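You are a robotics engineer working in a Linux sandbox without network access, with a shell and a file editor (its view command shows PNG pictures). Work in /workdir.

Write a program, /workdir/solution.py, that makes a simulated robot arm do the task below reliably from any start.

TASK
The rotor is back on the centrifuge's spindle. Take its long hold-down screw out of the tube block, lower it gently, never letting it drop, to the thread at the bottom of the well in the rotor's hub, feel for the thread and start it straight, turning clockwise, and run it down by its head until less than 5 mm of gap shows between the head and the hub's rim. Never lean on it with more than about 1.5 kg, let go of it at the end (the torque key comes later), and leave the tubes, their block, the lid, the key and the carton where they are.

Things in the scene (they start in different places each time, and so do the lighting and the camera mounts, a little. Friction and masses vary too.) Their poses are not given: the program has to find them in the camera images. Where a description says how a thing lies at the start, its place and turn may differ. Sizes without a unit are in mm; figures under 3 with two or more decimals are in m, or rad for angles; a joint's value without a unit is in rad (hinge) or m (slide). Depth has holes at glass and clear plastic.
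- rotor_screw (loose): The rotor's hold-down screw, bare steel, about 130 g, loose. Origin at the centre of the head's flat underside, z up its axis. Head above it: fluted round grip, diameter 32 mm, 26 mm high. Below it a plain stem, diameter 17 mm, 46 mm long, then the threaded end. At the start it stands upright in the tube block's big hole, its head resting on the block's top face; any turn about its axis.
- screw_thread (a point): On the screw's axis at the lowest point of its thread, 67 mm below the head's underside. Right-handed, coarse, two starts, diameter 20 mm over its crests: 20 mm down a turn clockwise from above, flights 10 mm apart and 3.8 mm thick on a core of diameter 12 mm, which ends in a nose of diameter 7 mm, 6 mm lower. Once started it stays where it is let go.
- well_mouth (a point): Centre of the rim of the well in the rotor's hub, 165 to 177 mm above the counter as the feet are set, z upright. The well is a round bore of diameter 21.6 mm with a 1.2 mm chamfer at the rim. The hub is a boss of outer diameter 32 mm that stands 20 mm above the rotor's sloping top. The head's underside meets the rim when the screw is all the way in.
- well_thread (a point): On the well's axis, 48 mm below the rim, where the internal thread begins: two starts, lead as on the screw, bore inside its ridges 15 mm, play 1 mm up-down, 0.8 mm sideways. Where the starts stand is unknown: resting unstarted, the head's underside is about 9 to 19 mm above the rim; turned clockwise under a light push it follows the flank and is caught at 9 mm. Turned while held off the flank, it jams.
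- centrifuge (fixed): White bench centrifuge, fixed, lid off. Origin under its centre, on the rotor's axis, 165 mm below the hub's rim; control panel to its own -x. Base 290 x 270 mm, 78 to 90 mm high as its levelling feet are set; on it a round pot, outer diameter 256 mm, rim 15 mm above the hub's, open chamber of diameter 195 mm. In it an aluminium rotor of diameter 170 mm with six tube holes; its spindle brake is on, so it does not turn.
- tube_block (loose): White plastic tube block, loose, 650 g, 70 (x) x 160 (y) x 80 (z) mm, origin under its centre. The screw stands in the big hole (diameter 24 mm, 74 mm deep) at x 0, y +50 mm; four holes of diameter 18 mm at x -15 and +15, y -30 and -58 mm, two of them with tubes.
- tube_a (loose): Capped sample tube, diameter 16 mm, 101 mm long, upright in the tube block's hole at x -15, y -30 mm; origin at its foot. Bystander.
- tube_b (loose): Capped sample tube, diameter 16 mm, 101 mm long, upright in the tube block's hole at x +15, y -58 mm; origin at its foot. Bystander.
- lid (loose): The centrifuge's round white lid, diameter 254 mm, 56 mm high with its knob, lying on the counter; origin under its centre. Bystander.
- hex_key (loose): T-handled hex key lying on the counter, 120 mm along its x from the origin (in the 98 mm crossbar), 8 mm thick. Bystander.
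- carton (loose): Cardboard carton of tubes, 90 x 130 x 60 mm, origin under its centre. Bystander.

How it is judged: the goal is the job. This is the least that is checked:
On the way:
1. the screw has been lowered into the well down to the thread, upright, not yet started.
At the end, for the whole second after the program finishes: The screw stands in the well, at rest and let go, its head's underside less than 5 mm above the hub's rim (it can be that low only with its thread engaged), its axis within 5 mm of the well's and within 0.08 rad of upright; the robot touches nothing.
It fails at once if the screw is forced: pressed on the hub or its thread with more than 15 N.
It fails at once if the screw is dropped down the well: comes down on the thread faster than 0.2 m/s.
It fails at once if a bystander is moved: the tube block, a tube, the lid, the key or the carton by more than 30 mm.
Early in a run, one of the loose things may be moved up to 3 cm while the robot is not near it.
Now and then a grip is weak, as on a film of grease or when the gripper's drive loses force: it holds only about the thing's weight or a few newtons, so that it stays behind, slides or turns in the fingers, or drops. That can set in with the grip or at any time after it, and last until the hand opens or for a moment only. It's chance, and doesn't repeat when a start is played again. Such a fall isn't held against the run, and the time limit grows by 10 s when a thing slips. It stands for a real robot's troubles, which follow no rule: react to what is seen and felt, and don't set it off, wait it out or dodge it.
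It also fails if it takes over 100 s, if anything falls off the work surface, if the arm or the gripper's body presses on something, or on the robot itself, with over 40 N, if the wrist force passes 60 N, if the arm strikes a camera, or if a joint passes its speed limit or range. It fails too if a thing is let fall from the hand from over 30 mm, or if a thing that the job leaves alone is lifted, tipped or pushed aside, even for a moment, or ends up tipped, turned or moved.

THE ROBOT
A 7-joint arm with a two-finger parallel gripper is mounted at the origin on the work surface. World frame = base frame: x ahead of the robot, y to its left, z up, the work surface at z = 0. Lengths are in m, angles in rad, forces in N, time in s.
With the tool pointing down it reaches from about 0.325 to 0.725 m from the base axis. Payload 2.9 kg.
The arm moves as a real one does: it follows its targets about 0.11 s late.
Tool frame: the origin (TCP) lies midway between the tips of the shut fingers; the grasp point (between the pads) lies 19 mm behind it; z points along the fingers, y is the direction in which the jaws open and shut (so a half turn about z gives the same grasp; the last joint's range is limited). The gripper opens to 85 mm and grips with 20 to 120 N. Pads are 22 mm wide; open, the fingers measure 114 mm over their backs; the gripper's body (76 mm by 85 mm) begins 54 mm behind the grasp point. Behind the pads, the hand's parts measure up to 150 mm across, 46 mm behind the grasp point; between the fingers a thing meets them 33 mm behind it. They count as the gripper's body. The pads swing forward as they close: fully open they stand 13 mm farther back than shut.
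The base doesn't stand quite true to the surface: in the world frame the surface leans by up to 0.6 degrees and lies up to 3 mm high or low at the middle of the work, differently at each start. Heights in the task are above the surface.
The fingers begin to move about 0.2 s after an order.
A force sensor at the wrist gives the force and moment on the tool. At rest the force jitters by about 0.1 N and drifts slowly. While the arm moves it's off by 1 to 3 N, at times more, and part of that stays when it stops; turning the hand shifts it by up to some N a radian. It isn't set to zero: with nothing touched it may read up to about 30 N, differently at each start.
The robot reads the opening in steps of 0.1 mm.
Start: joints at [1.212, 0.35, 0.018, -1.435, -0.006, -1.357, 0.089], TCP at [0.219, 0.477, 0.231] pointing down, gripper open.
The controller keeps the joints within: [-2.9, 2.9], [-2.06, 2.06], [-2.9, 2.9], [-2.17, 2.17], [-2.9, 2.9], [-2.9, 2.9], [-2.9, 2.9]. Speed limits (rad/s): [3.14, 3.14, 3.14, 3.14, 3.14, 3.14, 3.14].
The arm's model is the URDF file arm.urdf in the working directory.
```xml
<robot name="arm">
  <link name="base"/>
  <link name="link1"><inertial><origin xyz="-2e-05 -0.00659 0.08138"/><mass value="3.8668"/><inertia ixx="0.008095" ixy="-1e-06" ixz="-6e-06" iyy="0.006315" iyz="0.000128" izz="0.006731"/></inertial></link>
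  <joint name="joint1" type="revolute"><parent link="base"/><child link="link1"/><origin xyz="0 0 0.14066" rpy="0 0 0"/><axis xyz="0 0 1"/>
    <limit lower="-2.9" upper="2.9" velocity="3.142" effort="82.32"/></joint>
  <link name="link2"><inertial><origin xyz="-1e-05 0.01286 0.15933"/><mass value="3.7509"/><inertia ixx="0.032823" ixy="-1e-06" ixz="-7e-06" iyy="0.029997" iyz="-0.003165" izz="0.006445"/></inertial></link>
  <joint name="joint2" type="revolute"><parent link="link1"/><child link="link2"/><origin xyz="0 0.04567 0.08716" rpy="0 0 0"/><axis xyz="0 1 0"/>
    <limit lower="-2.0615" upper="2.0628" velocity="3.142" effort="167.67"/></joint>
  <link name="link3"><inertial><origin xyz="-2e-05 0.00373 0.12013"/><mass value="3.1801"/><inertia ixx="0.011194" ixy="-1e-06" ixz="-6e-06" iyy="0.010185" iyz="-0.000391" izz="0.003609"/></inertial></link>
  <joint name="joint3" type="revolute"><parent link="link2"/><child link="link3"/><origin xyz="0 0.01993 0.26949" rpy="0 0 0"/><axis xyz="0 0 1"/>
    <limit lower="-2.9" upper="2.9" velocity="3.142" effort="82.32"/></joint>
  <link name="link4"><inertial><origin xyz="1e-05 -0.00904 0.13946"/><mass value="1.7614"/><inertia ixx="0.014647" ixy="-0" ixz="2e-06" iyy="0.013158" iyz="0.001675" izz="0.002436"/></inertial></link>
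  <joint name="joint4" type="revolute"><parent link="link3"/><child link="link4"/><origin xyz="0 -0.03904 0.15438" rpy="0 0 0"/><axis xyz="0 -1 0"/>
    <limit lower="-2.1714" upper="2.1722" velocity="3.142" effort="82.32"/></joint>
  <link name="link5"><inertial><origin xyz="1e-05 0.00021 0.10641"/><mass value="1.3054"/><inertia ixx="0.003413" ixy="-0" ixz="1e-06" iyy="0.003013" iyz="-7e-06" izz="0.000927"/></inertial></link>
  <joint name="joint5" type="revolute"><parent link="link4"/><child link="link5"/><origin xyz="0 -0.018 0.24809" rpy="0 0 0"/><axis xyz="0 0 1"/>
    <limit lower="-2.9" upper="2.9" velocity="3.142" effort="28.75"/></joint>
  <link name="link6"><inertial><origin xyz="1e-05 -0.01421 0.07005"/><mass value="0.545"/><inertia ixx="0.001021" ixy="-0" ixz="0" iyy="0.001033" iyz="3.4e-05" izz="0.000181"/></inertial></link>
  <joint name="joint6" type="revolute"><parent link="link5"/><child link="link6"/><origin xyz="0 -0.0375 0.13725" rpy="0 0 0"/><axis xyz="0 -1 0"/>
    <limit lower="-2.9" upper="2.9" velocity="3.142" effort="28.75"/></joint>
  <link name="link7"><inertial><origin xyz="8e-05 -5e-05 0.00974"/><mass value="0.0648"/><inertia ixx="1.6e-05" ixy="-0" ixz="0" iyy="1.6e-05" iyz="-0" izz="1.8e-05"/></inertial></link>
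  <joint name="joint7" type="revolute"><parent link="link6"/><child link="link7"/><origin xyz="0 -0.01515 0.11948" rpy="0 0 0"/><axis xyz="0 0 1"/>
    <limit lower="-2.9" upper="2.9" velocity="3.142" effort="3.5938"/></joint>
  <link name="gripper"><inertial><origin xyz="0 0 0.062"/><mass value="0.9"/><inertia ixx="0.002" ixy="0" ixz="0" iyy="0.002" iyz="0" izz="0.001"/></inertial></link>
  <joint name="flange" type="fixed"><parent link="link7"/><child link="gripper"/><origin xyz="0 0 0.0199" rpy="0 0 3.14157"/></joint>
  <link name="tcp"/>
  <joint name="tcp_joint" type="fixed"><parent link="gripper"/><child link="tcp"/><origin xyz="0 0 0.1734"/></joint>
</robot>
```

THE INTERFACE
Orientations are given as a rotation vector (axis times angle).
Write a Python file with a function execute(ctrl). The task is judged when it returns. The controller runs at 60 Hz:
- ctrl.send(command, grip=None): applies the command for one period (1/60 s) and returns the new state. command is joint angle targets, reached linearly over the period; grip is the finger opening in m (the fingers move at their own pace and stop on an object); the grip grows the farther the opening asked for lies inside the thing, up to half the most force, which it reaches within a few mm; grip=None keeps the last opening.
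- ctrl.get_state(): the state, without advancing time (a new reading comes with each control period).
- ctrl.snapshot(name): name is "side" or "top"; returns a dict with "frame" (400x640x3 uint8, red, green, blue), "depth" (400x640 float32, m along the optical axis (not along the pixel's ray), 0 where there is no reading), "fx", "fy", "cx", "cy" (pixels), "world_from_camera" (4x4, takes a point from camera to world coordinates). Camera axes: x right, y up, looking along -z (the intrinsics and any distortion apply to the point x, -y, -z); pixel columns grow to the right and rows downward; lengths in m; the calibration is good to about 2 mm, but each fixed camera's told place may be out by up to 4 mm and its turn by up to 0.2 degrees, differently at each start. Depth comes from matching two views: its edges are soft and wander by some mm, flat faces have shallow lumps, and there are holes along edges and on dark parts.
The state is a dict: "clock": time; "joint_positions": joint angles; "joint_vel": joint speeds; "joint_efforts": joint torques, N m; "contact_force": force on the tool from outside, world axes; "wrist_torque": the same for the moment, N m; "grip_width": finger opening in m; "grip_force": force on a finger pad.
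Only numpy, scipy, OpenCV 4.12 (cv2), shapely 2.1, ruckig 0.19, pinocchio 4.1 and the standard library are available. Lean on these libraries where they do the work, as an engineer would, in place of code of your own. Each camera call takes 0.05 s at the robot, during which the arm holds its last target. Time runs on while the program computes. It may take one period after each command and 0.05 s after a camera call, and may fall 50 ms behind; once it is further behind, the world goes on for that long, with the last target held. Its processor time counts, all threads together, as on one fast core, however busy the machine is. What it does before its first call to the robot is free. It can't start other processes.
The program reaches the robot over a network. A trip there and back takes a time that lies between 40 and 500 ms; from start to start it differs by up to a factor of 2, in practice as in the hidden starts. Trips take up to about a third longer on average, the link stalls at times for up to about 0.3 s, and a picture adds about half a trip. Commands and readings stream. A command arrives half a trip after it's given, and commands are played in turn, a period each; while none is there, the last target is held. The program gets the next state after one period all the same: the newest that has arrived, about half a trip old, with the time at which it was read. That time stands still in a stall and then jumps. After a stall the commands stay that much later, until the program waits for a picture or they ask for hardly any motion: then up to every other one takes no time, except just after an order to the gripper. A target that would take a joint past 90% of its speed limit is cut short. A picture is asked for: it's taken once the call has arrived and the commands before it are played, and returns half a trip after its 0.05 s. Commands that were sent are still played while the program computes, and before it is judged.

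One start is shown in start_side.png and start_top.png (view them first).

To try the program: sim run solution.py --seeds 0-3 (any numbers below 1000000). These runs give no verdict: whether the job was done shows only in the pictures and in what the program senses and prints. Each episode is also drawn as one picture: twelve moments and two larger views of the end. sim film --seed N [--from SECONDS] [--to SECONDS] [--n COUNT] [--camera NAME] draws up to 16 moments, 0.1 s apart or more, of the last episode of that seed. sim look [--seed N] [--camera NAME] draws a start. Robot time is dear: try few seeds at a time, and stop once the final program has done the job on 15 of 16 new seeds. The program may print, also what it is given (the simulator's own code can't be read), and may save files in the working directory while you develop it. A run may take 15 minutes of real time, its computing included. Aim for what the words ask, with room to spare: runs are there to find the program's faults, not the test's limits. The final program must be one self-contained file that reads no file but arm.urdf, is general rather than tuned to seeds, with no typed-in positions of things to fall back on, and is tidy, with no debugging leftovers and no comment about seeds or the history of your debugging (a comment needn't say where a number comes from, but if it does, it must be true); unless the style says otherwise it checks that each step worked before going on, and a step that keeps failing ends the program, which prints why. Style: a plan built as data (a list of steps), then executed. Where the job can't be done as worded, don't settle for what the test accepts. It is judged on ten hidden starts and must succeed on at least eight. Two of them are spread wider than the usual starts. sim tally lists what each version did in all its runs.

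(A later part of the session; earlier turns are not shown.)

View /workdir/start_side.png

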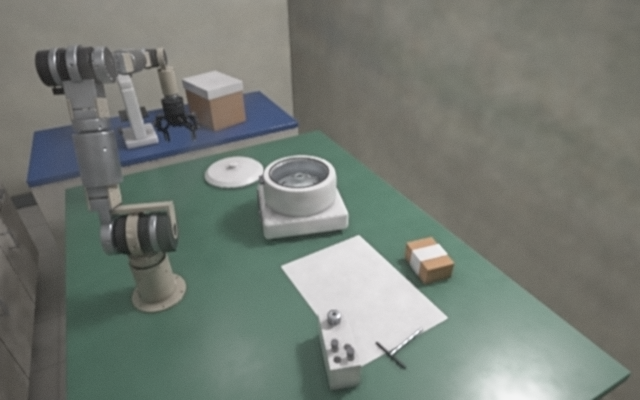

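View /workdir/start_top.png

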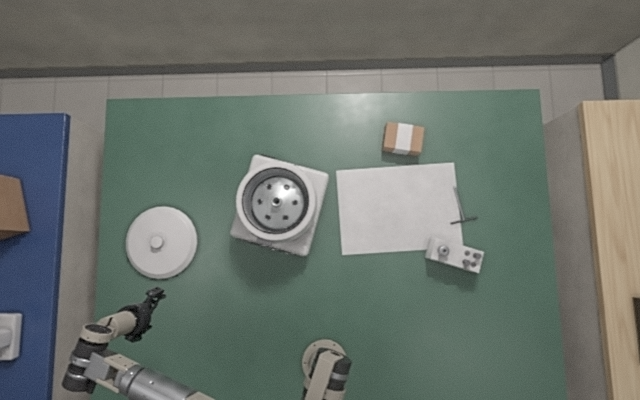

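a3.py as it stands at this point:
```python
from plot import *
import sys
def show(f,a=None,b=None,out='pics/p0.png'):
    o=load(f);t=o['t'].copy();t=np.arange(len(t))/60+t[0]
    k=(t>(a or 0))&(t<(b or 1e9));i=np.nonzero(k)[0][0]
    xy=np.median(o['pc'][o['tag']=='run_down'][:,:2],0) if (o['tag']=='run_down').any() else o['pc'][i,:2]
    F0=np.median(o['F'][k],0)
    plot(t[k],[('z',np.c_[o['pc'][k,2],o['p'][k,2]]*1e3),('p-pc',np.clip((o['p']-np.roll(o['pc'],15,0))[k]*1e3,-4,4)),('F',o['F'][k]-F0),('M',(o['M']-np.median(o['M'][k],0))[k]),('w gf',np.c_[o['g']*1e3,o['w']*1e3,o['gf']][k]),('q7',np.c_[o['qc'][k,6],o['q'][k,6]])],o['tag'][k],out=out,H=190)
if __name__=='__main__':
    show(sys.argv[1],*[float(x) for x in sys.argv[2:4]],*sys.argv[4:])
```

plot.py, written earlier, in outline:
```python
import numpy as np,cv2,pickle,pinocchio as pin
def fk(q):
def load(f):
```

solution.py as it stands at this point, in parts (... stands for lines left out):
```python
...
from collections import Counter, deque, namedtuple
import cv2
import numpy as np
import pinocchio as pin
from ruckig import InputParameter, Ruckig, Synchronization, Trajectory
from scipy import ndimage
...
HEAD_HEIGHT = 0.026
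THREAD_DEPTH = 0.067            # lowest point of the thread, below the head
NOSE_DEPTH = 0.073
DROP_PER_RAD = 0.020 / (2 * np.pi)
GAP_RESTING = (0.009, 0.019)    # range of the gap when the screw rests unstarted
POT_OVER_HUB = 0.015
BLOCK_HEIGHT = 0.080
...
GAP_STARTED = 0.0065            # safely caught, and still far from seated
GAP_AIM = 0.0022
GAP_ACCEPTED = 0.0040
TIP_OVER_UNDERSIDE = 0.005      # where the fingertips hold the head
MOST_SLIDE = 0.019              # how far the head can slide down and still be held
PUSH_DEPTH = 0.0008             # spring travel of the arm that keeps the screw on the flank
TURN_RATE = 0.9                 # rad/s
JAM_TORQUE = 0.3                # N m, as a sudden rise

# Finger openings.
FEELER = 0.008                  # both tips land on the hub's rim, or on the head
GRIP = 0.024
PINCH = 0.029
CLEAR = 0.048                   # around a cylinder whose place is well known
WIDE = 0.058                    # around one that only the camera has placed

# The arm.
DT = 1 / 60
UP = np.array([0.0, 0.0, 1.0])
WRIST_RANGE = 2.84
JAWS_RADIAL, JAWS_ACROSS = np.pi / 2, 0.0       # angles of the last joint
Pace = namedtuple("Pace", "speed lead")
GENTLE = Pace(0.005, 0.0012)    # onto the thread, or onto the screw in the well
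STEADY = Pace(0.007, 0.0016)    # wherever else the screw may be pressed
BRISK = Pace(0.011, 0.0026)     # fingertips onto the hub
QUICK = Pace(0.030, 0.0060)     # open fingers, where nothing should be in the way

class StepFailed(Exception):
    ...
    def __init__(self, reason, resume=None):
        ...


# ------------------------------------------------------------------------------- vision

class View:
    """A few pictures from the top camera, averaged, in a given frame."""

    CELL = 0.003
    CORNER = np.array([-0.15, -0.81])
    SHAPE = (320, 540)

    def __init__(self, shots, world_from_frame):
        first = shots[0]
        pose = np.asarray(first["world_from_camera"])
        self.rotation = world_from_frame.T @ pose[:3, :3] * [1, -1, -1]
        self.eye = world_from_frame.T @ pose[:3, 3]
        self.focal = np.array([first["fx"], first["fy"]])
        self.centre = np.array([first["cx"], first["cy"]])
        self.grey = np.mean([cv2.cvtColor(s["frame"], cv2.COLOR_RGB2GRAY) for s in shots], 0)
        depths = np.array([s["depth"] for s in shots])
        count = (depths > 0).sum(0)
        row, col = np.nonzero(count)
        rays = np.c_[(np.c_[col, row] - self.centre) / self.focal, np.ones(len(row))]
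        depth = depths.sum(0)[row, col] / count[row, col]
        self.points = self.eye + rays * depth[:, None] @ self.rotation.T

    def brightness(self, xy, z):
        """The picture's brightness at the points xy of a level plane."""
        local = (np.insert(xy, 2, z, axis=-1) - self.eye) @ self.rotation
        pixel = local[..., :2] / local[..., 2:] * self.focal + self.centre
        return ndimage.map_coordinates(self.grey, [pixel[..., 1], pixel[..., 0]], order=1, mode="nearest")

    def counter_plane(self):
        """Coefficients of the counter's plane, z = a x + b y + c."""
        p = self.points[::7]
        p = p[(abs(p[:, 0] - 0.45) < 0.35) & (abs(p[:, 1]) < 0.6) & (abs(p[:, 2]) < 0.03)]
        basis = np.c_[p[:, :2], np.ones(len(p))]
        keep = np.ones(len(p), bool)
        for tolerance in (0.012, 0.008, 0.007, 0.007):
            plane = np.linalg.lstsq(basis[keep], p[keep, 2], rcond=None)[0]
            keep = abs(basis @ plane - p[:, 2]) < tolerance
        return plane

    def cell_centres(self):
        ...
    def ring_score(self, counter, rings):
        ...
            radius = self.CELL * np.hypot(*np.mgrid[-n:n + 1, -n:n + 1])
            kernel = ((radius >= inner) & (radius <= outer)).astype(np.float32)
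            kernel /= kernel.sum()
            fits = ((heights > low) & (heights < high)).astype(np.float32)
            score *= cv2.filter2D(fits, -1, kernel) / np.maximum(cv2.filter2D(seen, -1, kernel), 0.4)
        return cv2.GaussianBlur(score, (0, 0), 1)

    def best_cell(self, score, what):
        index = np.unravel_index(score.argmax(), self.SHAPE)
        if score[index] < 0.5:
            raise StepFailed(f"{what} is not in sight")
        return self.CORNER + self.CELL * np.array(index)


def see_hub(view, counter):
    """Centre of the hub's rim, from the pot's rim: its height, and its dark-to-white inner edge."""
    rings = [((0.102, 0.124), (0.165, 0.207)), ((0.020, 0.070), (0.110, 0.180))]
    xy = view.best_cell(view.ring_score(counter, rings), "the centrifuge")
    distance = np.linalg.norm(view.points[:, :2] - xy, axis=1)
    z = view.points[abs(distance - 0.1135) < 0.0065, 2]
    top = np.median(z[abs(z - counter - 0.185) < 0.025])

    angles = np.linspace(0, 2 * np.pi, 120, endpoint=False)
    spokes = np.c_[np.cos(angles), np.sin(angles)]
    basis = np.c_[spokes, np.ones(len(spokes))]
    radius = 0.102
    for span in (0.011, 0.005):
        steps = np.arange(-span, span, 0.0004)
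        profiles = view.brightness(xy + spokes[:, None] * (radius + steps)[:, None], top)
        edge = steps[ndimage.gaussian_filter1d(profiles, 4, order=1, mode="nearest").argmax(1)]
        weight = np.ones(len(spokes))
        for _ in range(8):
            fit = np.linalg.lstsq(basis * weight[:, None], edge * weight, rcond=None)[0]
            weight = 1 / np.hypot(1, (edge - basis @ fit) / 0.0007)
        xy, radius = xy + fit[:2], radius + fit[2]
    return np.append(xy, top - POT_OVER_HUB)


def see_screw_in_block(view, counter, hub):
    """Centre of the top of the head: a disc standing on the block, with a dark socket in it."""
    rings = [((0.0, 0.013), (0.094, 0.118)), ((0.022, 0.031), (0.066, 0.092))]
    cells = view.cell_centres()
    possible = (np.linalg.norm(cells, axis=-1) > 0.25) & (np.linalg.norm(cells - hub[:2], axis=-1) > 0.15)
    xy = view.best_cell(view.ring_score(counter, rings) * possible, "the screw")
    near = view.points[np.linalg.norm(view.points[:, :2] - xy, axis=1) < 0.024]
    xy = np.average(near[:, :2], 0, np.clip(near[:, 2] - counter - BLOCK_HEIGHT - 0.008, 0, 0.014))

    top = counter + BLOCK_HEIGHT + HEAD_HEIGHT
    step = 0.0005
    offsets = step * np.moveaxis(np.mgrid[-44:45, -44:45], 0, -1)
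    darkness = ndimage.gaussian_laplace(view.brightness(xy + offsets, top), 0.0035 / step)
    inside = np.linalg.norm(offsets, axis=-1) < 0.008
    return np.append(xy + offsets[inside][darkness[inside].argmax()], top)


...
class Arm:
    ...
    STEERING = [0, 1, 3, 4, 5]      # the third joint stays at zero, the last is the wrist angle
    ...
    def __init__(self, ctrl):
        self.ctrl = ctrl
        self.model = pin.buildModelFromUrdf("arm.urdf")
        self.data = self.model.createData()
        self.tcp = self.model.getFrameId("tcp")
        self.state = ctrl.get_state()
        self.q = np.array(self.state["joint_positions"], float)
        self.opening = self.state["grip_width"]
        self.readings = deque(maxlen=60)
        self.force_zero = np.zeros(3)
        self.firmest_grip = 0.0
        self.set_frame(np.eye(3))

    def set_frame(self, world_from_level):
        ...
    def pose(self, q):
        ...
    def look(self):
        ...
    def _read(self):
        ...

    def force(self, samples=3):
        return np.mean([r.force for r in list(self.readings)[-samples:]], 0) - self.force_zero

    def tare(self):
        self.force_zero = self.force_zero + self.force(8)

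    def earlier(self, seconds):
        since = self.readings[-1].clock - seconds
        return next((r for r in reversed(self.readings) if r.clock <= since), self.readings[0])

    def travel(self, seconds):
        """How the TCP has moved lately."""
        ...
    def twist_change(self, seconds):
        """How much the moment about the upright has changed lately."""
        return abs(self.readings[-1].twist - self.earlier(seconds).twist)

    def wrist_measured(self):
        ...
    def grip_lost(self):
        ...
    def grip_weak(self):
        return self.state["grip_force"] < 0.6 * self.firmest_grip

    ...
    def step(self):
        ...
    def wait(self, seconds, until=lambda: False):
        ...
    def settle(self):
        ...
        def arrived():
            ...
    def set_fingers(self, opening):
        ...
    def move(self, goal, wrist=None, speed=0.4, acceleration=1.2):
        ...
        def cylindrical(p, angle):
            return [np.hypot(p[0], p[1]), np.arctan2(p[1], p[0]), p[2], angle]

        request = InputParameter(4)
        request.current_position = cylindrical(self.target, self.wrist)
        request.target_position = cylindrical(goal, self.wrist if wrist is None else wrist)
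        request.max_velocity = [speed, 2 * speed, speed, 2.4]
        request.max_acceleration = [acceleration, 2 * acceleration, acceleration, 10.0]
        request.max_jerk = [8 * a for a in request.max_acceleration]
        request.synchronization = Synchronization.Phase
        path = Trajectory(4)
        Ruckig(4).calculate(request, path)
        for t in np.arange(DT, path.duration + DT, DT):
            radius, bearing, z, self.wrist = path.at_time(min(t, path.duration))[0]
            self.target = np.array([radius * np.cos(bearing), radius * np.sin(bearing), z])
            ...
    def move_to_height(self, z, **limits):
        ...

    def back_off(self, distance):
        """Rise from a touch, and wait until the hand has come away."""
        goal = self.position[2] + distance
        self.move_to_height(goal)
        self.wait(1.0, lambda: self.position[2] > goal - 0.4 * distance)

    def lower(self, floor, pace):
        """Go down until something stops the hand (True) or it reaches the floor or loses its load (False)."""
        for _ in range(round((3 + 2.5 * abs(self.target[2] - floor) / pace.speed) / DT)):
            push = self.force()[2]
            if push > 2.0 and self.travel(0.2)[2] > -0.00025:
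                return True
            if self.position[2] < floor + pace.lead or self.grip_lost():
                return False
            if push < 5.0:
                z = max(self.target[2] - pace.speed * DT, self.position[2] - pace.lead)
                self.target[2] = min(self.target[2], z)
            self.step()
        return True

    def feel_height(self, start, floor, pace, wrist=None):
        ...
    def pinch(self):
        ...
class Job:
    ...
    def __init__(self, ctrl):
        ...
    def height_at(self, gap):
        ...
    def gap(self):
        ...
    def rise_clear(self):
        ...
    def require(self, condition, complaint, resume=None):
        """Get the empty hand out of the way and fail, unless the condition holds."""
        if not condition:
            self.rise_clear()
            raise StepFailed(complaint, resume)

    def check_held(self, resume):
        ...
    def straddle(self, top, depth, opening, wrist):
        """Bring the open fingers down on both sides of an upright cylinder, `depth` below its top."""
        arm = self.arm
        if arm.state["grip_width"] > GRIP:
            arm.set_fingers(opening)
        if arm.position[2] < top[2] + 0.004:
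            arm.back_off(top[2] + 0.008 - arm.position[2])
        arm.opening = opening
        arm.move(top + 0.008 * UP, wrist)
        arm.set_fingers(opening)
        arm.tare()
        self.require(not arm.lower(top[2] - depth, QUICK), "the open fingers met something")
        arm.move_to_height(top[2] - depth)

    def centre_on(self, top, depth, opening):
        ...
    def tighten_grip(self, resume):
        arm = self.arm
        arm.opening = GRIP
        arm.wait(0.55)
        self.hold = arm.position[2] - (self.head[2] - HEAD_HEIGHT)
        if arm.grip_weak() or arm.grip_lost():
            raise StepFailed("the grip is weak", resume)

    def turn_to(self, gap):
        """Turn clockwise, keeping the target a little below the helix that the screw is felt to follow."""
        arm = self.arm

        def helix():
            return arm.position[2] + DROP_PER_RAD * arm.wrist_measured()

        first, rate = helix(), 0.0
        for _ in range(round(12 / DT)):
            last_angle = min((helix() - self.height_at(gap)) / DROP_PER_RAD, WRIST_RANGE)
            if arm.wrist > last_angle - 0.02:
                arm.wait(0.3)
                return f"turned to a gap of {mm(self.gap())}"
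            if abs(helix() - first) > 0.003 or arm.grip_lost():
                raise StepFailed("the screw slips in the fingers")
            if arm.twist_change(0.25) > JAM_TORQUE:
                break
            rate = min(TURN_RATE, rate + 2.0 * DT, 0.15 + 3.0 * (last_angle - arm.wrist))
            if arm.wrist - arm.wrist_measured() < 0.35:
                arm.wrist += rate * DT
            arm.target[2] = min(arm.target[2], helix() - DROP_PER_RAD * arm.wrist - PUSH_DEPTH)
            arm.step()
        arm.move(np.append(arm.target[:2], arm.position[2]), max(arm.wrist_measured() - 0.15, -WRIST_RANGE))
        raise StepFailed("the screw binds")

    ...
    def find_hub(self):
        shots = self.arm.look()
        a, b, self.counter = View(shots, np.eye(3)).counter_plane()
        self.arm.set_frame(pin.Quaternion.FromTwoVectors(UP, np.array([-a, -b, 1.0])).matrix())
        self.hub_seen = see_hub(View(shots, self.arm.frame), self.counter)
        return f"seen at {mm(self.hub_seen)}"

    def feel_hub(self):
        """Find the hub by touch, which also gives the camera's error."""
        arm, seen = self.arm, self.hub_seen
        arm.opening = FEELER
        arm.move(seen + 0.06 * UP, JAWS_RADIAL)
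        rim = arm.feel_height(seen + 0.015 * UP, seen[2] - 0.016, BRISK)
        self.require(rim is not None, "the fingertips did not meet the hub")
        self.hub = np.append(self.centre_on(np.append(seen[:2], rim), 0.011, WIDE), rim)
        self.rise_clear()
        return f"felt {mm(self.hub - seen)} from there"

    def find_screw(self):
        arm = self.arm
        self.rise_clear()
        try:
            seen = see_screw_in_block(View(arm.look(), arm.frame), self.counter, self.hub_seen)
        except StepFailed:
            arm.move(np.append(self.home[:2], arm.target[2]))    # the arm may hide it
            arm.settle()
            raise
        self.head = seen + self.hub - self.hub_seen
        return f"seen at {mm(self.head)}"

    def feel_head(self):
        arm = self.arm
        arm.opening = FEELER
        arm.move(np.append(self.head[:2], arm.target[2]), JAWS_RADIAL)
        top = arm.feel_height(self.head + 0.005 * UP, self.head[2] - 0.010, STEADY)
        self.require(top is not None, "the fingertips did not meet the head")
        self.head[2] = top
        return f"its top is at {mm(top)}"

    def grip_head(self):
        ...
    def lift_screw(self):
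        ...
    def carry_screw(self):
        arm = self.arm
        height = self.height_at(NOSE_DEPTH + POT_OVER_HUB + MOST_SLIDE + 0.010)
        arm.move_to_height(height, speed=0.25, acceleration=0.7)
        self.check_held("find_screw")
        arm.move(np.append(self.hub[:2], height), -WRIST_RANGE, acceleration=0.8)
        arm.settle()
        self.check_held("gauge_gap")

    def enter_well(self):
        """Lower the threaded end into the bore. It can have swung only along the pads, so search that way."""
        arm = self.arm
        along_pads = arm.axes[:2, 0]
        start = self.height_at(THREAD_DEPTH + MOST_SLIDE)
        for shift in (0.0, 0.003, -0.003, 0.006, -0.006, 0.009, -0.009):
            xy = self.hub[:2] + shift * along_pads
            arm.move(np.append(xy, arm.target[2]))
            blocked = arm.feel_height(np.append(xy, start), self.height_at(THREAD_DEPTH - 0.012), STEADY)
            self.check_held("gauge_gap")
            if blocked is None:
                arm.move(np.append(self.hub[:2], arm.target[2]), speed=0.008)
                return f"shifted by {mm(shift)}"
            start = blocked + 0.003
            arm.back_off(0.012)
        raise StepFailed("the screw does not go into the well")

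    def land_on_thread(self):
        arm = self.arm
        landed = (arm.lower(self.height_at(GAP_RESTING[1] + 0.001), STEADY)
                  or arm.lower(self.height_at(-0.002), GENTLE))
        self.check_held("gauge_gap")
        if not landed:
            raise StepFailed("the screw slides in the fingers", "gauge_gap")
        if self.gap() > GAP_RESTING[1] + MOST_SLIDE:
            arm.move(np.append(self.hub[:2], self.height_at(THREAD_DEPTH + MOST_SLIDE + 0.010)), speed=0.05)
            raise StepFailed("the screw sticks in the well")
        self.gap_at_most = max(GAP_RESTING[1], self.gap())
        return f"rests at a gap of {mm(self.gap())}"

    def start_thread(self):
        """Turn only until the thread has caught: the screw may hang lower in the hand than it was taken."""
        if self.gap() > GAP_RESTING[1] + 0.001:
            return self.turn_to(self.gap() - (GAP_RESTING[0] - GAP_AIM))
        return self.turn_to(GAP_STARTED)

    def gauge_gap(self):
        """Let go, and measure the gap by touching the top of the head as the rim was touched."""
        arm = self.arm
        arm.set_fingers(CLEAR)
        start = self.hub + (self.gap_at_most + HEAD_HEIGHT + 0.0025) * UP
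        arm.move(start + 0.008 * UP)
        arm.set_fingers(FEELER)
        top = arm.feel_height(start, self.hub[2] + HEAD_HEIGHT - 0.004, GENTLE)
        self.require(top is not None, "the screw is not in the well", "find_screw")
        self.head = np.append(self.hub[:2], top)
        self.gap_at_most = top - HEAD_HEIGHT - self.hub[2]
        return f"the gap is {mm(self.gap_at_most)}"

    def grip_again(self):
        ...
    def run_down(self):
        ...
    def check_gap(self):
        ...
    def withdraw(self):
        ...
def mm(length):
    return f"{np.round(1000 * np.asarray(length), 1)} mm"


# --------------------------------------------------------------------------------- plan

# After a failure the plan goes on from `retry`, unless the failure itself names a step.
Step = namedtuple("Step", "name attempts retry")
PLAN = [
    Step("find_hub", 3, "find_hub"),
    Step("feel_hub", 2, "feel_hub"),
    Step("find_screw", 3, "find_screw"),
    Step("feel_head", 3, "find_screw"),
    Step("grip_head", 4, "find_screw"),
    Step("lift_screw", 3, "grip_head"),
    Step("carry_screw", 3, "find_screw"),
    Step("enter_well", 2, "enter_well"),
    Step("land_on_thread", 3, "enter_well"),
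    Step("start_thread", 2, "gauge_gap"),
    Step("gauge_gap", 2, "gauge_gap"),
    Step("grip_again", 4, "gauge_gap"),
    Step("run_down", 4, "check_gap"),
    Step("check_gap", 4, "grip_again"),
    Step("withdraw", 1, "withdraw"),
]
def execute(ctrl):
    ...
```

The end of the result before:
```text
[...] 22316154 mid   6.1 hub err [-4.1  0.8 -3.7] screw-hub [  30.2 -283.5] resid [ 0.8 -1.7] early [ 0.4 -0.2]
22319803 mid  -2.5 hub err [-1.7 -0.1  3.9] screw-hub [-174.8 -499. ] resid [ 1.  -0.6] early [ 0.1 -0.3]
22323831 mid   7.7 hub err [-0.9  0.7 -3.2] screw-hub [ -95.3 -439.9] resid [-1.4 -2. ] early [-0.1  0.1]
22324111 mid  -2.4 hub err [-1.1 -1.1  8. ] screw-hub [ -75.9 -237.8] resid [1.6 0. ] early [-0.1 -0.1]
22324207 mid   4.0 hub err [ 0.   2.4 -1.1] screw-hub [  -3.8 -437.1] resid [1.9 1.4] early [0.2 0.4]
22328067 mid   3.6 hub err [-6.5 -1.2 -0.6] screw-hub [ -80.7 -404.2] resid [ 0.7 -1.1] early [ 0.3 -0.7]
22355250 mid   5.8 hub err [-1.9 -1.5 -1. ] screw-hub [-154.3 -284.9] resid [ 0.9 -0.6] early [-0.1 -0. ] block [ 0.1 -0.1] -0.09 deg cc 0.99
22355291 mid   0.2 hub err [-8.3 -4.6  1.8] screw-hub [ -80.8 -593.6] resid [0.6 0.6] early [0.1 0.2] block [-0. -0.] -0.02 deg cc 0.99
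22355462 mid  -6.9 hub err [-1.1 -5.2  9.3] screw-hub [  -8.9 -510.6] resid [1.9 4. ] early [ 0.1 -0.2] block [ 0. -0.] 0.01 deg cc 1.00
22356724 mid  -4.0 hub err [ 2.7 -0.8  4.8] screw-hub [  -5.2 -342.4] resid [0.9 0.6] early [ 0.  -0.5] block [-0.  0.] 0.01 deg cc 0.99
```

```bash
cd /workdir; cp solution.py v2.py; python3 - <<'E'
s=open('solution.py').read()
def R(a,b):
    global s
    assert s.count(a)==1,(a,s.count(a)); s=s.replace(a,b)
def B(a,b,new):
    global s
    i=s.index(a);j=s.index(b,i) if b else len(s); s=s[:i]+new+s[j:]
R("JAM_TORQUE = 0.3                # N m, as a sudden rise\n","""BACK_TURN = 0.4                 # rad; frees a flight that butts against the end of a ridge
WEDGE_TWIST = 0.02              # N m on landing; a flank gives next to none
JAM_TWIST = 0.25                # N m, as a sudden change while turning
MOST_PUSH = 10.0                # N
""")
R("JAWS_RADIAL, JAWS_ACROSS =","WRIST_AT_ENTRY = -WRIST_RANGE + 2 * BACK_TURN\nJAWS_RADIAL, JAWS_ACROSS =")
R("height), -WRIST_RANGE, acc","height), WRIST_AT_ENTRY, acc")
R("0.6 * self.firmest_grip","0.8 * self.firmest_grip")
R("seen + 0.015 * UP","seen + 0.017 * UP")
R("seen[2] - 0.016, BRISK","seen[2] - 0.015, BRISK")
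R("        self.force_zero = np.zeros(3)\n","        self.force_zero, self.twist_zero = np.zeros(3), 0.0\n")
B("    def tare(","    def earlier",'''    def twist(self, samples=3):
        """The moment about the upright; positive resists a clockwise turn."""
        return np.mean([r.twist for r in list(self.readings)[-samples:]]) - self.twist_zero

    def tare(self):
        self.force_zero = self.force_zero + self.force(8)
        self.twist_zero += self.twist(8)

''')
R("How much the moment about the upright has","How much the twist has")
R("    def lower(self",'''    def unload(self):
        """Rise slowly until the hand no longer pushes down."""
        top = self.position[2] + 0.006
        while self.force()[2] > 1.0 and self.target[2] < top:
            self.target[2] += GENTLE.speed * DT
            self.step()

    def lower(self''')
R('''    def counter_plane(self):''','''    def along_ray(self, point, rise):
        """The point that looks the same in the picture but lies higher by `rise`."""
        return point + (point - self.eye) * rise / (point[2] - self.eye[2])

    def counter_plane(self):''')
R("""            seen = see_screw_in_block(View(arm.look(), arm.frame), self.counter, self.hub_seen)
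""","""            seen = see_screw_in_block(view, self.counter, self.hub_seen)
""")
R("""        self.rise_clear()
        try:""","""        self.rise_clear()
        view = View(arm.look(), arm.frame)
        try:""")
R("        self.head = seen + self.hub - self.hub_seen\n","""        depth_error = self.hub[2] - self.hub_seen[2]
        self.head = view.along_ray(seen, depth_error) + self.hub - view.along_ray(self.hub_seen, depth_error)
""")
R("    def turn_to(self",'''    def turn_back(self):
        """Take the push off, turn back a little, and rest the screw on the thread again."""
        arm = self.arm
        arm.unload()
        wrist = max(arm.wrist_measured() - BACK_TURN, -WRIST_RANGE)
        arm.move(arm.target + DROP_PER_RAD * BACK_TURN * UP, wrist, speed=0.003)
        arm.wait(0.4)
        arm.twist_zero += arm.twist(8)
        arm.lower(self.height_at(-0.002), GENTLE)

    def turn_to(self''')
R("def turn_to(self, gap):","def turn_to(self, gap, resume_if_bound=None):")
R("if arm.twist_change(0.25) > JAM_TORQUE:","if arm.twist_change(0.25) > JAM_TWIST or arm.force(6)[2] > MOST_PUSH:")
R("""        arm.move(np.append(arm.target[:2], arm.position[2]), max(arm.wrist_measured() - 0.15, -WRIST_RANGE))
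        raise StepFailed("the screw binds")""","""        self.turn_back()
        raise StepFailed("the screw binds", resume_if_bound)""")
R("""        self.gap_at_most = max(GAP_RESTING[1], self.gap())
        return f"rests at a gap of {mm(self.gap())}"
""","""        self.gap_at_most = max(GAP_RESTING[1], self.gap())
        return f"rests at a gap of {mm(self.gap())}"

    def feel_flank(self):
        \"\"\"Make sure that the screw rests on a flank, and is not wedged against the end of a ridge.\"\"\"
        self.arm.wait(0.15)
        twist = self.arm.twist(10)
        if twist > WEDGE_TWIST:
            self.turn_back()
            raise StepFailed(f"wedged with {twist:.3f} N m; turned back to rest at {mm(self.gap())}")
        return f"twist {twist:.3f} N m"
""")
B("        if self.gap() > GAP_RESTING[1] + 0.001:","    def gauge_gap",'''        has_slid = self.gap() > GAP_RESTING[1] + 0.001
        aim = self.gap() - (GAP_RESTING[0] - GAP_AIM) if has_slid else GAP_STARTED
        return self.turn_to(aim, resume_if_bound="feel_flank")

''')
R('''    Step("start_thread", 2,''','''    Step("feel_flank", 4, "feel_flank"),
    Step("start_thread", 3,''')
open('solution.py','w').write(s)
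E
cat > scan.py <<'E'

WRIST_AT_ENTRY=0.30+0.75
def _scan(self):
    arm=self.arm
    for d in (0.5,0.3,0.15,0.0,-0.12,-0.24,-0.36,-0.5):
        arm.back_off(self.height_at(0.026)-arm.position[2]); arm.move(arm.target,0.30+d)
        arm.feel_height(np.append(self.hub[:2],self.height_at(0.021)),self.height_at(0),GENTLE); arm.wait(.15)
        print(round(arm.state['clock'],1),d,mm(self.gap()),round(arm.twist(10),3),arm.force(8).round(1))
        if d in(0.0,-0.24) and arm.twist(10)>WEDGE_TWIST:
            self.turn_back();arm.wait(.15);print('   back',mm(self.gap()),round(arm.twist(10),3),arm.force(8).round(1))
            arm.back_off(self.height_at(0.026)-arm.position[2])
        if arm.state['clock']>90:break
    self.arm.wait(.3)
    raise StepFailed('scan')
Job.feel_flank=_scan
PLAN[9]=Step('feel_flank',1,'feel_flank')
E
cat solution.py scan.py wrap.py > dev_scan.py; sim run dev_scan.py --seeds 12
```

```text
seed 12: ran (86.58 s, 0.15 s of it while the program computed)
  peaks (forces smoothed over 0.04 s; joint_speed as a share of its limit): {'wrist_N': 17.43, 'joint_speed': 0.78}
  printed:
      0.0 s  find_hub: seen at [540.9 178.8 155.9] mm
     13.4 s  feel_hub: felt [-0.9 -5.1  9.1] mm from there
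     13.4 s  find_screw: seen at [ 530.7 -333.   104.2] mm
     17.7 s  feel_head: its top is at 104.4 mm
     26.1 s  grip_head: centred at [ 532.3 -332.6] mm
     27.1 s  lift_screw: done
     30.7 s  carry_screw: done
     37.1 s  enter_well: shifted by 0.0 mm
     43.6 s  land_on_thread: rests at a gap of 17.5 mm
    47.1 0.5 18.1 mm 0.006 [-0.7 -0.5  7.4]
    50.7 0.3 18.5 mm 0.002 [-0.7 -0.5  7.2]
    54.2 0.15 18.4 mm 0.021 [-0.5 -0.   7.2]
    58.0 0.0 17.2 mm 0.043 [-0.5 -0.   6.7]
       back 11.3 mm 0.0 [-0.3 -0.   6.2]
    70.2 -0.12 10.4 mm -0.0 [-0.9  0.1  6.1]
    74.9 -0.24 10.8 mm 0.007 [-0.6 -0.   6.8]
    79.5 -0.36 11.2 mm 0.003 [-0.9  0.1  6.5]
    84.1 -0.5 11.6 mm 0.009 [-1.1  0.1  6.6]
     84.4 s  feel_flank failed: scan
    Giving up: feel_flank failed 1 times.
    data/r_22379608.pkl
seed 12 drawn, picture: /workdir/pics/film_21_12.png
1 run
```

```bash
cd /workdir; python3 a3.py data/r_22379608.pkl 54 70 pics/p0.png
```

View /workdir/pics/p0.png

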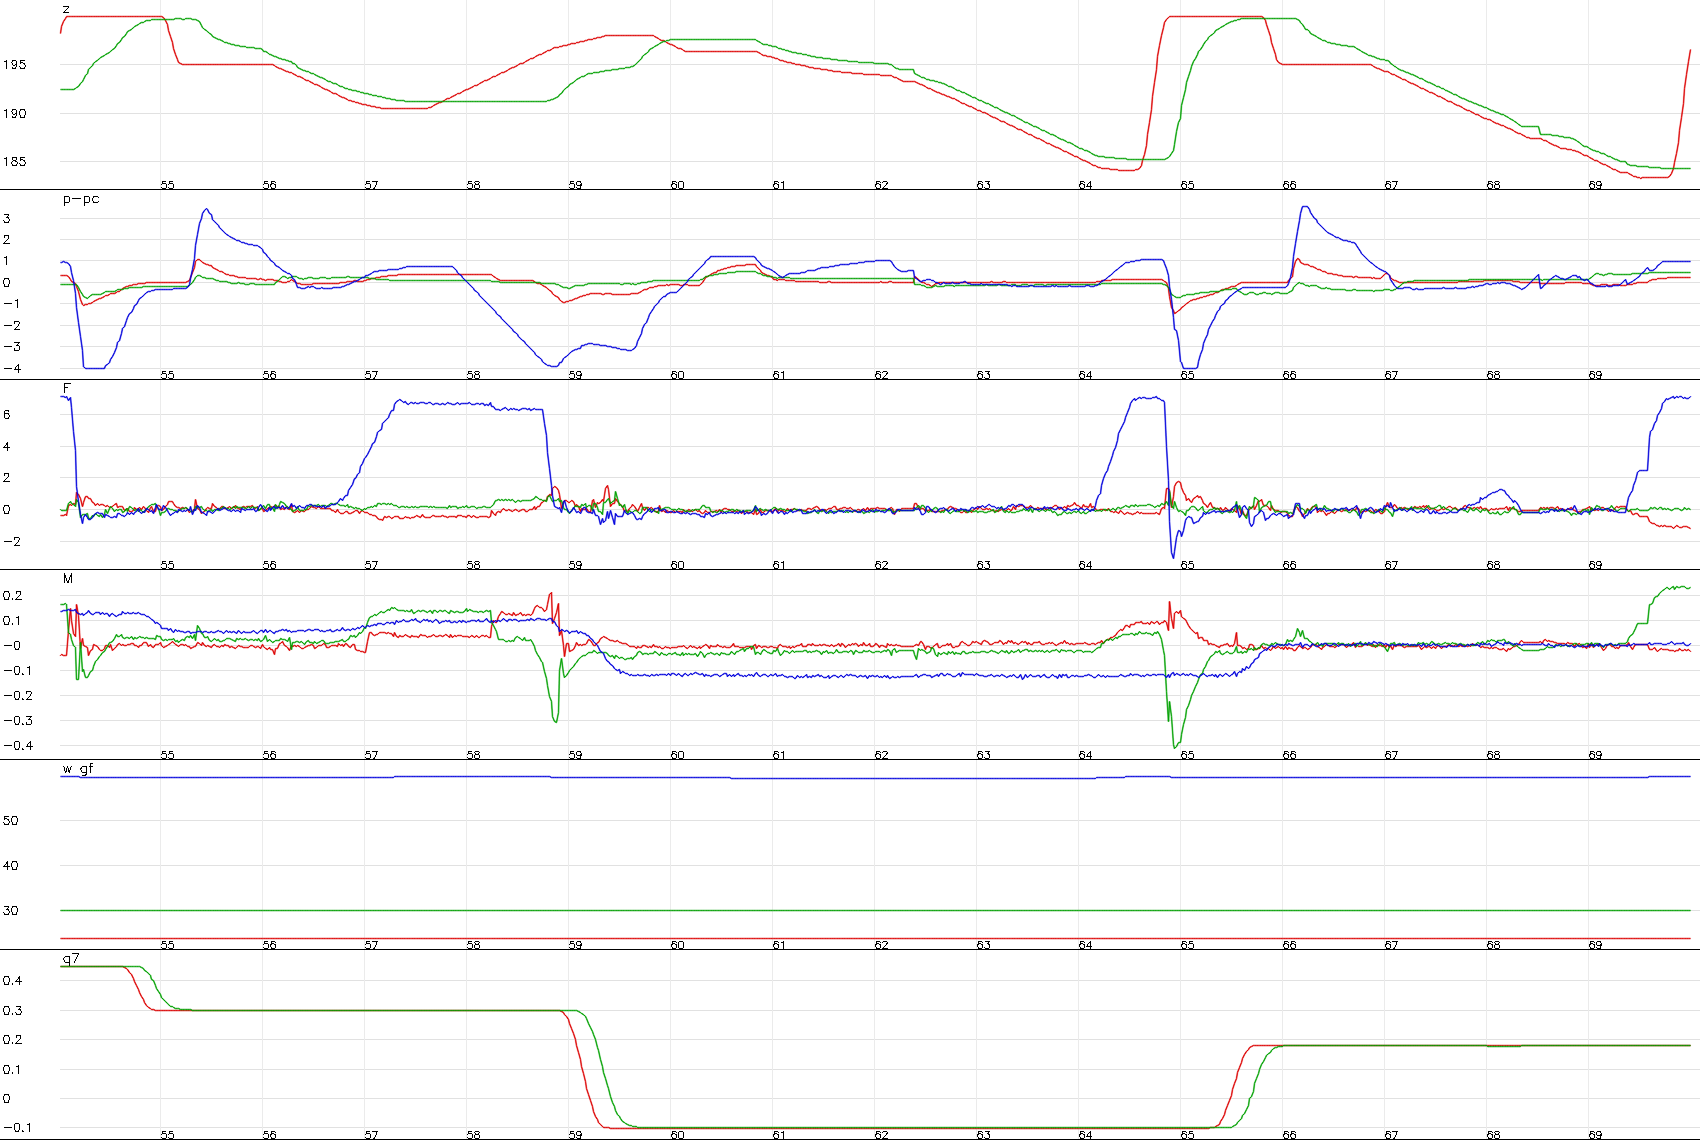

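```bash
cd /workdir; cat > a8.py <<'E'
import pickle,sys,numpy as np,cv2
ims=[]
for f in sys.argv[1:]:
    S=pickle.load(open(f,'rb'))['shots'];g=lambda i:cv2.cvtColor(S[i]['frame'],cv2.COLOR_RGB2GRAY)
    last=-3 if len(S)>=8 else 3
    ims.append(np.dstack([g(last),g(2),g(0)])[70:330,90:560])
while len(ims)%4:ims.append(ims[0]*0)
cv2.imwrite('pics/v.png',np.vstack([np.hstack(ims[i:i+4]) for i in range(0,len(ims),4)]))
E
python3 a8.py data/r_*
```

View /workdir/pics/v.png

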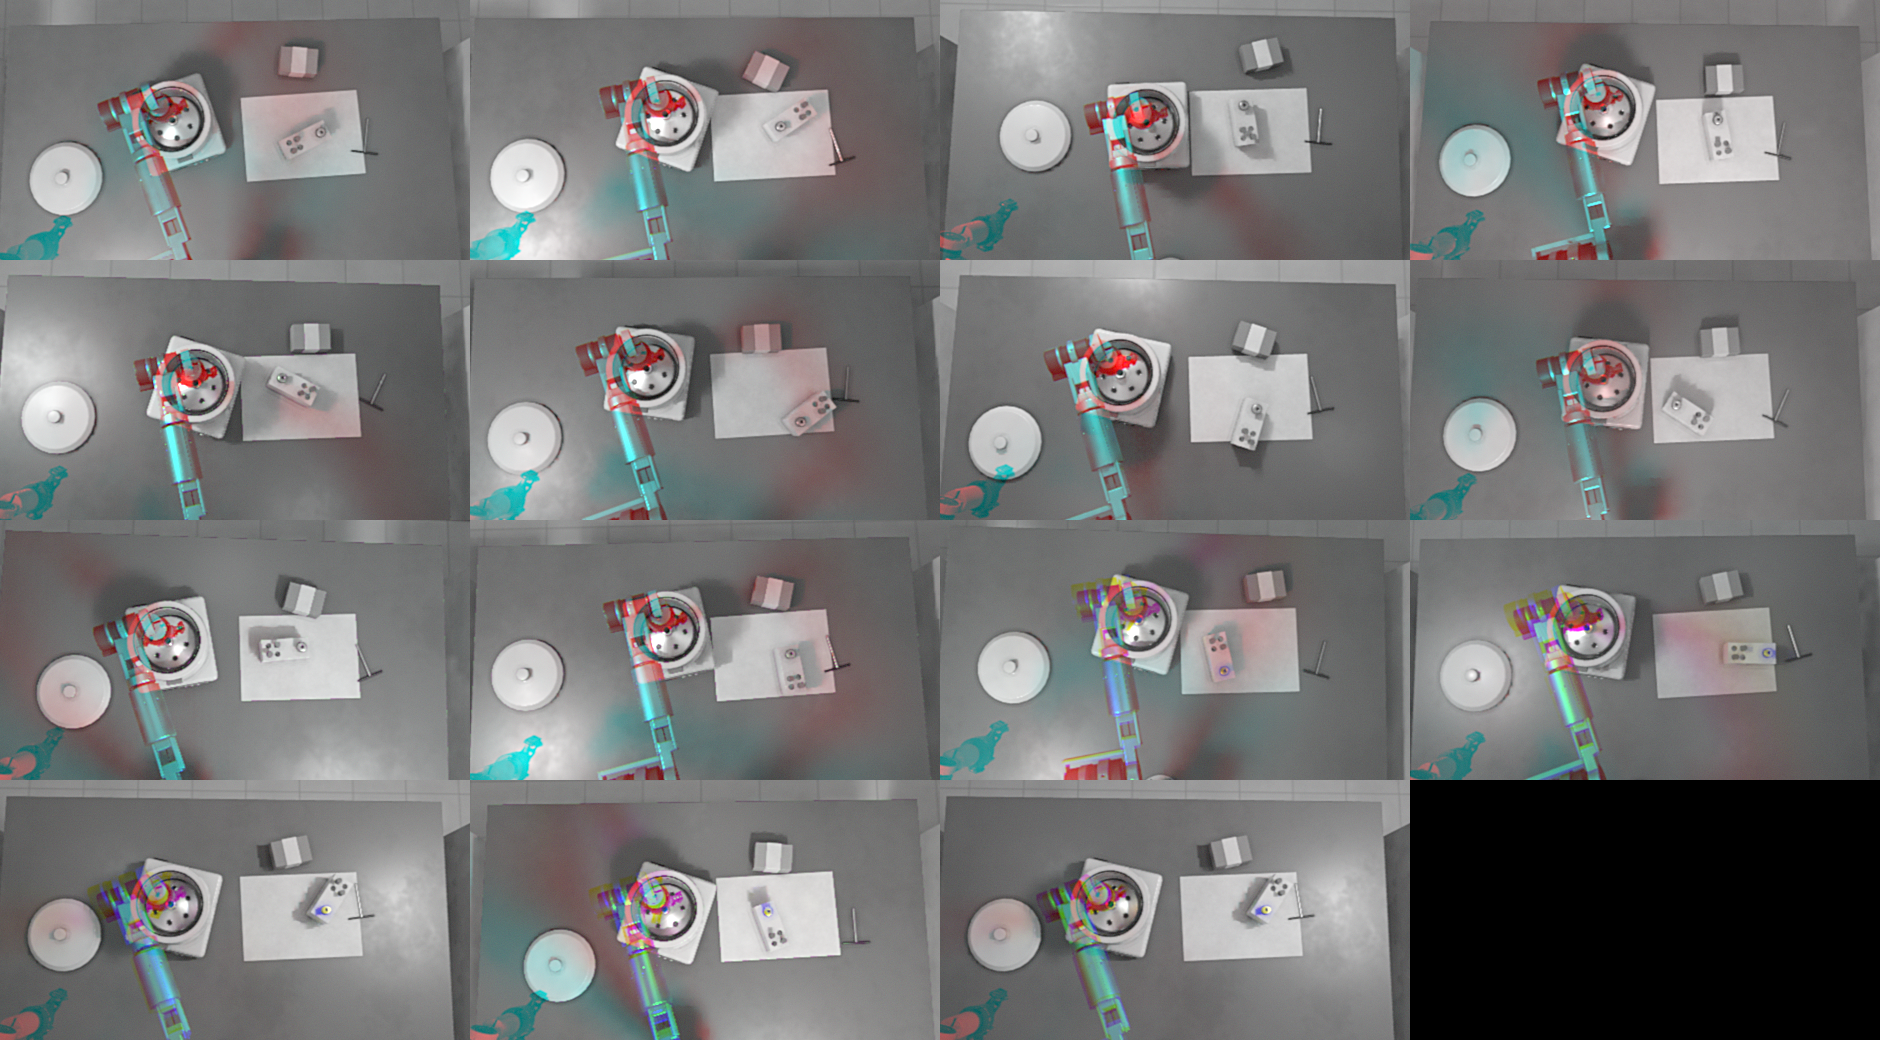

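```bash
cd /workdir; python3 - <<'E'
s=open('solution.py').read()
def R(a,b):
    global s
    assert s.count(a)==1,(a,s.count(a)); s=s.replace(a,b)
def B(a,b,new):
    global s
    i=s.index(a);j=s.index(b,i) if b else len(s); s=s[:i]+new+s[j:]
R("    CELL = 0.003\n","    # Grid of the height map, which covers the arm's reach.\n    CELL = 0.003\n")
R("rays * depth[:, None] @","(rays * depth[:, None]) @")
B("    step = 0.0005\n","\n\n# ----",'''    step, blur = 0.0005, 7
    offsets = step * np.moveaxis(np.mgrid[-44:45, -44:45], 0, -1)
    darkness = blur ** 2 * ndimage.gaussian_laplace(view.brightness(xy + offsets, top), blur)
    inside = np.linalg.norm(offsets, axis=-1) < 0.007
    if darkness[inside].max() > 15:     # glare can wash the socket out
        xy = xy + offsets[inside][darkness[inside].argmax()]
    return np.append(xy, top)
''')
R("WRIST_RANGE = 2.84\n","REACH, REACH_CENTRE = 0.79, -0.085      # the TCP stays within this sphere, centred on the base's axis\nWRIST_RANGE = 2.84\n")
R("""            self.target = np.array([radius *""","""            radius = min(radius, np.sqrt(REACH ** 2 - (z - REACH_CENTRE) ** 2))
            self.target = np.array([radius *""")
B("    def find_screw","    def feel_head",'''    def find_screw(self):
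        """Look from over the hub or, should the arm hide the screw from there, from where it started."""
        arm = self.arm
        self.rise_clear()
        for station in (self.hub, self.home):
            arm.move(np.append(station[:2], arm.target[2]))
            view = View(arm.look(), arm.frame)
            seen = see_screw_in_block(view, self.counter, self.hub_seen)
            if seen is not None:
                error = self.hub[2] - self.hub_seen[2]
                self.head = view.along_ray(seen, error) + self.hub - view.along_ray(self.hub_seen, error)
                return f"seen at {mm(self.head)}"
        raise StepFailed("the screw is not standing in the block")

''')
B("    def best_cell","def see_hub",'''    def best_cell(self, score):
        """Where the score peaks, or None if it is poor everywhere."""
        index = np.unravel_index(score.argmax(), self.SHAPE)
        return self.CORNER + self.CELL * np.array(index) if score[index] > 0.45 else None


''')
R('''view.ring_score(counter, rings), "the centrifuge")
''','''view.ring_score(counter, rings))
    if xy is None:
        return None
''')
R(''' * possible, "the screw")
''',''' * possible)
    if xy is None:
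        return None
''')
R('''        return f"seen at {mm(self.hub_seen)}"''','''        if self.hub_seen is None:
            raise StepFailed("the centrifuge is not in sight")
        return f"seen at {mm(self.hub_seen)}"''')
R('''Step("find_screw", 3,''','''Step("find_screw", 2,''')
R('''        self.turn_back()
        raise StepFailed("the screw binds", resume_if_bound)''','''        if self.gap() > GAP_RESTING[0]:
            self.turn_back()
            raise StepFailed("the screw binds before it is caught", resume_if_bound)
        arm.move(np.append(arm.target[:2], arm.position[2]), arm.wrist_measured())
        raise StepFailed("the screw binds")''')
R('''        if arm.state["grip_width"] > GRIP:
''','''        if arm.state["grip_width"] > GRIP:      # the fingers are around it, not on top of it
''')
open('solution.py','w').write(s)
E
cat > a9.py <<'E'
from plot import *
import glob,solution as S
for f in sorted(glob.glob('data/r_*')):
    sh=pickle.load(open(f,'rb'))['shots']
    v=S.View(sh[:2],np.eye(3));a,b,c=v.counter_plane();Rm=pin.Quaternion.FromTwoVectors(S.UP,np.array([-a,-b,1.0])).matrix()
    sc=[];bc=S.View.best_cell
    def best(self,s):sc.append(round(float(s.max()),2));return bc(self,s)
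    S.View.best_cell=best
    gl=S.ndimage.gaussian_laplace
    def g2(i,s):
        r=gl(i,s);k=np.unravel_index(r[30:59,30:59].argmax(),(29,29));sc.append((round(49*float(r[30:59,30:59].max())),((np.array(k)-14)/2).tolist()));return r
    S.ndimage.gaussian_laplace=g2
    h=S.see_hub(S.View(sh[:2],Rm),c);S.see_screw_in_block(S.View(sh[2:4],Rm),c,h)
    if len(sh)>=8:sc.append('empty:');S.see_screw_in_block(S.View(sh[-4:-2],Rm),c,h)
    S.View.best_cell=bc;S.ndimage.gaussian_laplace=gl;print(f,sc)
E
python3 a9.py
cat > fA.py <<'E'

_lift=Job.lift_screw
def lift_screw(self):
    _lift(self); self.hold-=0.006
Job.lift_screw=lift_screw
_n={}
def FAULT(s,t,q,g):
    st=dict(s.c.send(q,g)); _n[t]=_n.get(t,0)+1
    if t=='start_thread' and 30<_n[t]<36: st['wrist_torque']=st['wrist_torque']+[0,0,.4]
    if t=='run_down' and 50<_n[t]<56: st['wrist_torque']=st['wrist_torque']+[0,0,.4]
    return st
E
cat > fB.py <<'E'

_n={}
def FAULT(s,t,q,g):
    _n[t]=_n.get(t,0)+1
    if t=='land_on_thread' and 60<_n[t]<85: g=0.036
    st=dict(s.c.send(q,g))
    if t=='lift_screw' and 20<_n[t]<100: st['grip_force']=25.
    return st
E
cat > fC.py <<'E'

_n={}
def FAULT(s,t,q,g):
    _n[t]=_n.get(t,0)+1
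    if t=='carry_screw' and 0<_n[t]<25: g=0.036
    return s.c.send(q,g)
E
sed 's/for shift in (0.0, 0.003,/for shift in (0.005, 0.0, 0.003,/' solution.py | cat - wrap.py fA.py > dev_A.py; cat solution.py wrap.py fB.py > dev_B.py; cat solution.py wrap.py fC.py > dev_C.py
sim run dev_A.py --seeds 14; sim run dev_B.py --seeds 15;  sim run dev_C.py --seeds 16
```

```text
data/r_22303198.pkl [0.87, 0.85, (40, [-1.5, -1.0])]
data/r_22303337.pkl [0.87, 0.87, (52, [-1.5, -1.5])]
data/r_22315870.pkl [0.93, 0.8, (44, [2.0, -3.0])]
data/r_22315944.pkl [0.96, 0.87, (48, [-2.0, -3.5])]
data/r_22316154.pkl [0.94, 0.91, (49, [2.5, -1.5])]
data/r_22319803.pkl [0.93, 0.95, (43, [-2.0, -0.5])]
data/r_22323831.pkl [0.94, 0.78, (47, [7.0, 0.5])]
data/r_22324111.pkl [0.91, 0.86, (49, [-1.0, 0.0])]
data/r_22324207.pkl [0.91, 0.88, (64, [-2.0, -2.0])]
data/r_22328067.pkl [0.92, 0.86, (40, [0.0, -1.5])]
data/r_22355250.pkl [0.94, 0.78, (33, [3.0, -2.0]), 'empty:', 0.2]
data/r_22355291.pkl [0.96, 0.87, (45, [1.5, -2.0]), 'empty:', 0.3]
data/r_22355462.pkl [0.89, 0.91, (65, [-1.0, 0.0]), 'empty:', 0.35]
data/r_22356724.pkl [0.92, 0.85, (58, [-5.0, -2.5]), 'empty:', 0.2]
data/r_22379608.pkl [0.89, 0.9, (64, [-2.0, 0.5]), 'empty:', 0.32]
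seed 14: ran (78.94 s, 0.13 s of it while the program computed)
  peaks (forces smoothed over 0.04 s; joint_speed as a share of its limit): {'wrist_N': 11.66, 'joint_speed': 0.78}
  printed:
      0.0 s  find_hub: seen at [585.6 108.  163. ] mm
     14.9 s  feel_hub: felt [ 0.6 -4.9  8.9] mm from there
     15.1 s  find_screw: seen at [ 469.8 -374.   105.4] mm
     19.8 s  feel_head: its top is at 104.1 mm
     28.1 s  grip_head: centred at [ 469.9 -373.5] mm
     29.2 s  lift_screw: done
     32.9 s  carry_screw: done
     41.8 s  enter_well: shifted by 0.0 mm
     49.0 s  land_on_thread: rests at a gap of 16.4 mm
     49.2 s  feel_flank: twist -0.003 N m
     53.6 s  start_thread failed: the screw binds before it is caught
     53.8 s  feel_flank: twist -0.009 N m
     58.5 s  start_thread: turned to a gap of 6.3 mm
     66.2 s  gauge_gap: the gap is 0.2 mm
     71.4 s  grip_again: done
     71.7 s  run_down: turned to a gap of 0.2 mm
     75.2 s  check_gap: the gap is 0.2 mm
     76.6 s  withdraw: done
    data/r_22399415.pkl
seed 14 drawn, picture: /workdir/pics/film_22_14.png
1 run
seed 15: ran (81.29 s, 0.12 s of it while the program computed)
  peaks (forces smoothed over 0.04 s; joint_speed as a share of its limit): {'wrist_N': 12.21, 'joint_speed': 0.78}
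  printed:
      0.0 s  find_hub: seen at [574.6 161.7 166.5] mm
     15.4 s  feel_hub: felt [ 0.1 -3.6  0.9] mm from there
     15.6 s  find_screw: seen at [ 433.3 -364.   106.6] mm
     20.5 s  feel_head: its top is at 104.8 mm
     28.7 s  grip_head: centred at [ 433.5 -363.8] mm
     35.1 s  lift_screw failed: the grip is weak
     43.9 s  grip_head: centred at [ 433.6 -363.8] mm
     44.9 s  lift_screw: done
     48.6 s  carry_screw: done
     54.0 s  enter_well: shifted by 0.0 mm
     55.8 s  land_on_thread failed: the screw has left the fingers
     60.4 s  gauge_gap: the gap is 15.6 mm
     65.5 s  grip_again: done
     71.0 s  run_down: turned to a gap of 2.2 mm
     77.8 s  check_gap: the gap is 2.0 mm
     79.1 s  withdraw: done
    data/r_22410497.pkl
seed 15 drawn, picture: /workdir/pics/film_23_15.png
1 run
seed 16: stopped at 100.01 s: out of time (100.01 s)
  peaks (forces smoothed over 0.04 s; joint_speed as a share of its limit): {'wrist_N': 11.78, 'joint_speed': 0.78}
  printed:
      0.0 s  find_hub: seen at [563.5 110.2 160.2] mm
     14.3 s  feel_hub: felt [ 1.7  0.9 10.1] mm from there
     14.4 s  find_screw: seen at [ 510.4 -101.4  111.5] mm
     18.6 s  feel_head: its top is at 109.7 mm
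     27.3 s  grip_head: centred at [511.8 -99.7] mm
     28.3 s  lift_screw: done
     29.5 s  carry_screw failed: the screw has left the fingers
     31.0 s  find_screw: seen at [ 509.  -101.2  111.5] mm
     35.4 s  feel_head: its top is at 109.8 mm
     44.4 s  grip_head failed: the grip is weak
     53.5 s  grip_head: centred at [510.2 -99.8] mm
     54.6 s  lift_screw: done
     58.2 s  carry_screw: done
     64.0 s  enter_well: shifted by 0.0 mm
     70.3 s  land_on_thread: rests at a gap of 18.2 mm
     70.4 s  feel_flank: twist 0.019 N m
     77.5 s  start_thread failed: the screw binds before it is caught
     83.9 s  feel_flank failed: wedged with 0.055 N m; turned back to rest at 11.7 mm
     84.1 s  feel_flank: twist 0.001 N m
     86.9 s  start_thread: turned to a gap of 6.5 mm
     93.1 s  gauge_gap: the gap is 6.3 mm
     98.3 s  grip_again: done
    data/r_22426339.pkl
seed 16 drawn, picture: /workdir/pics/film_24_16.png
1 run
```

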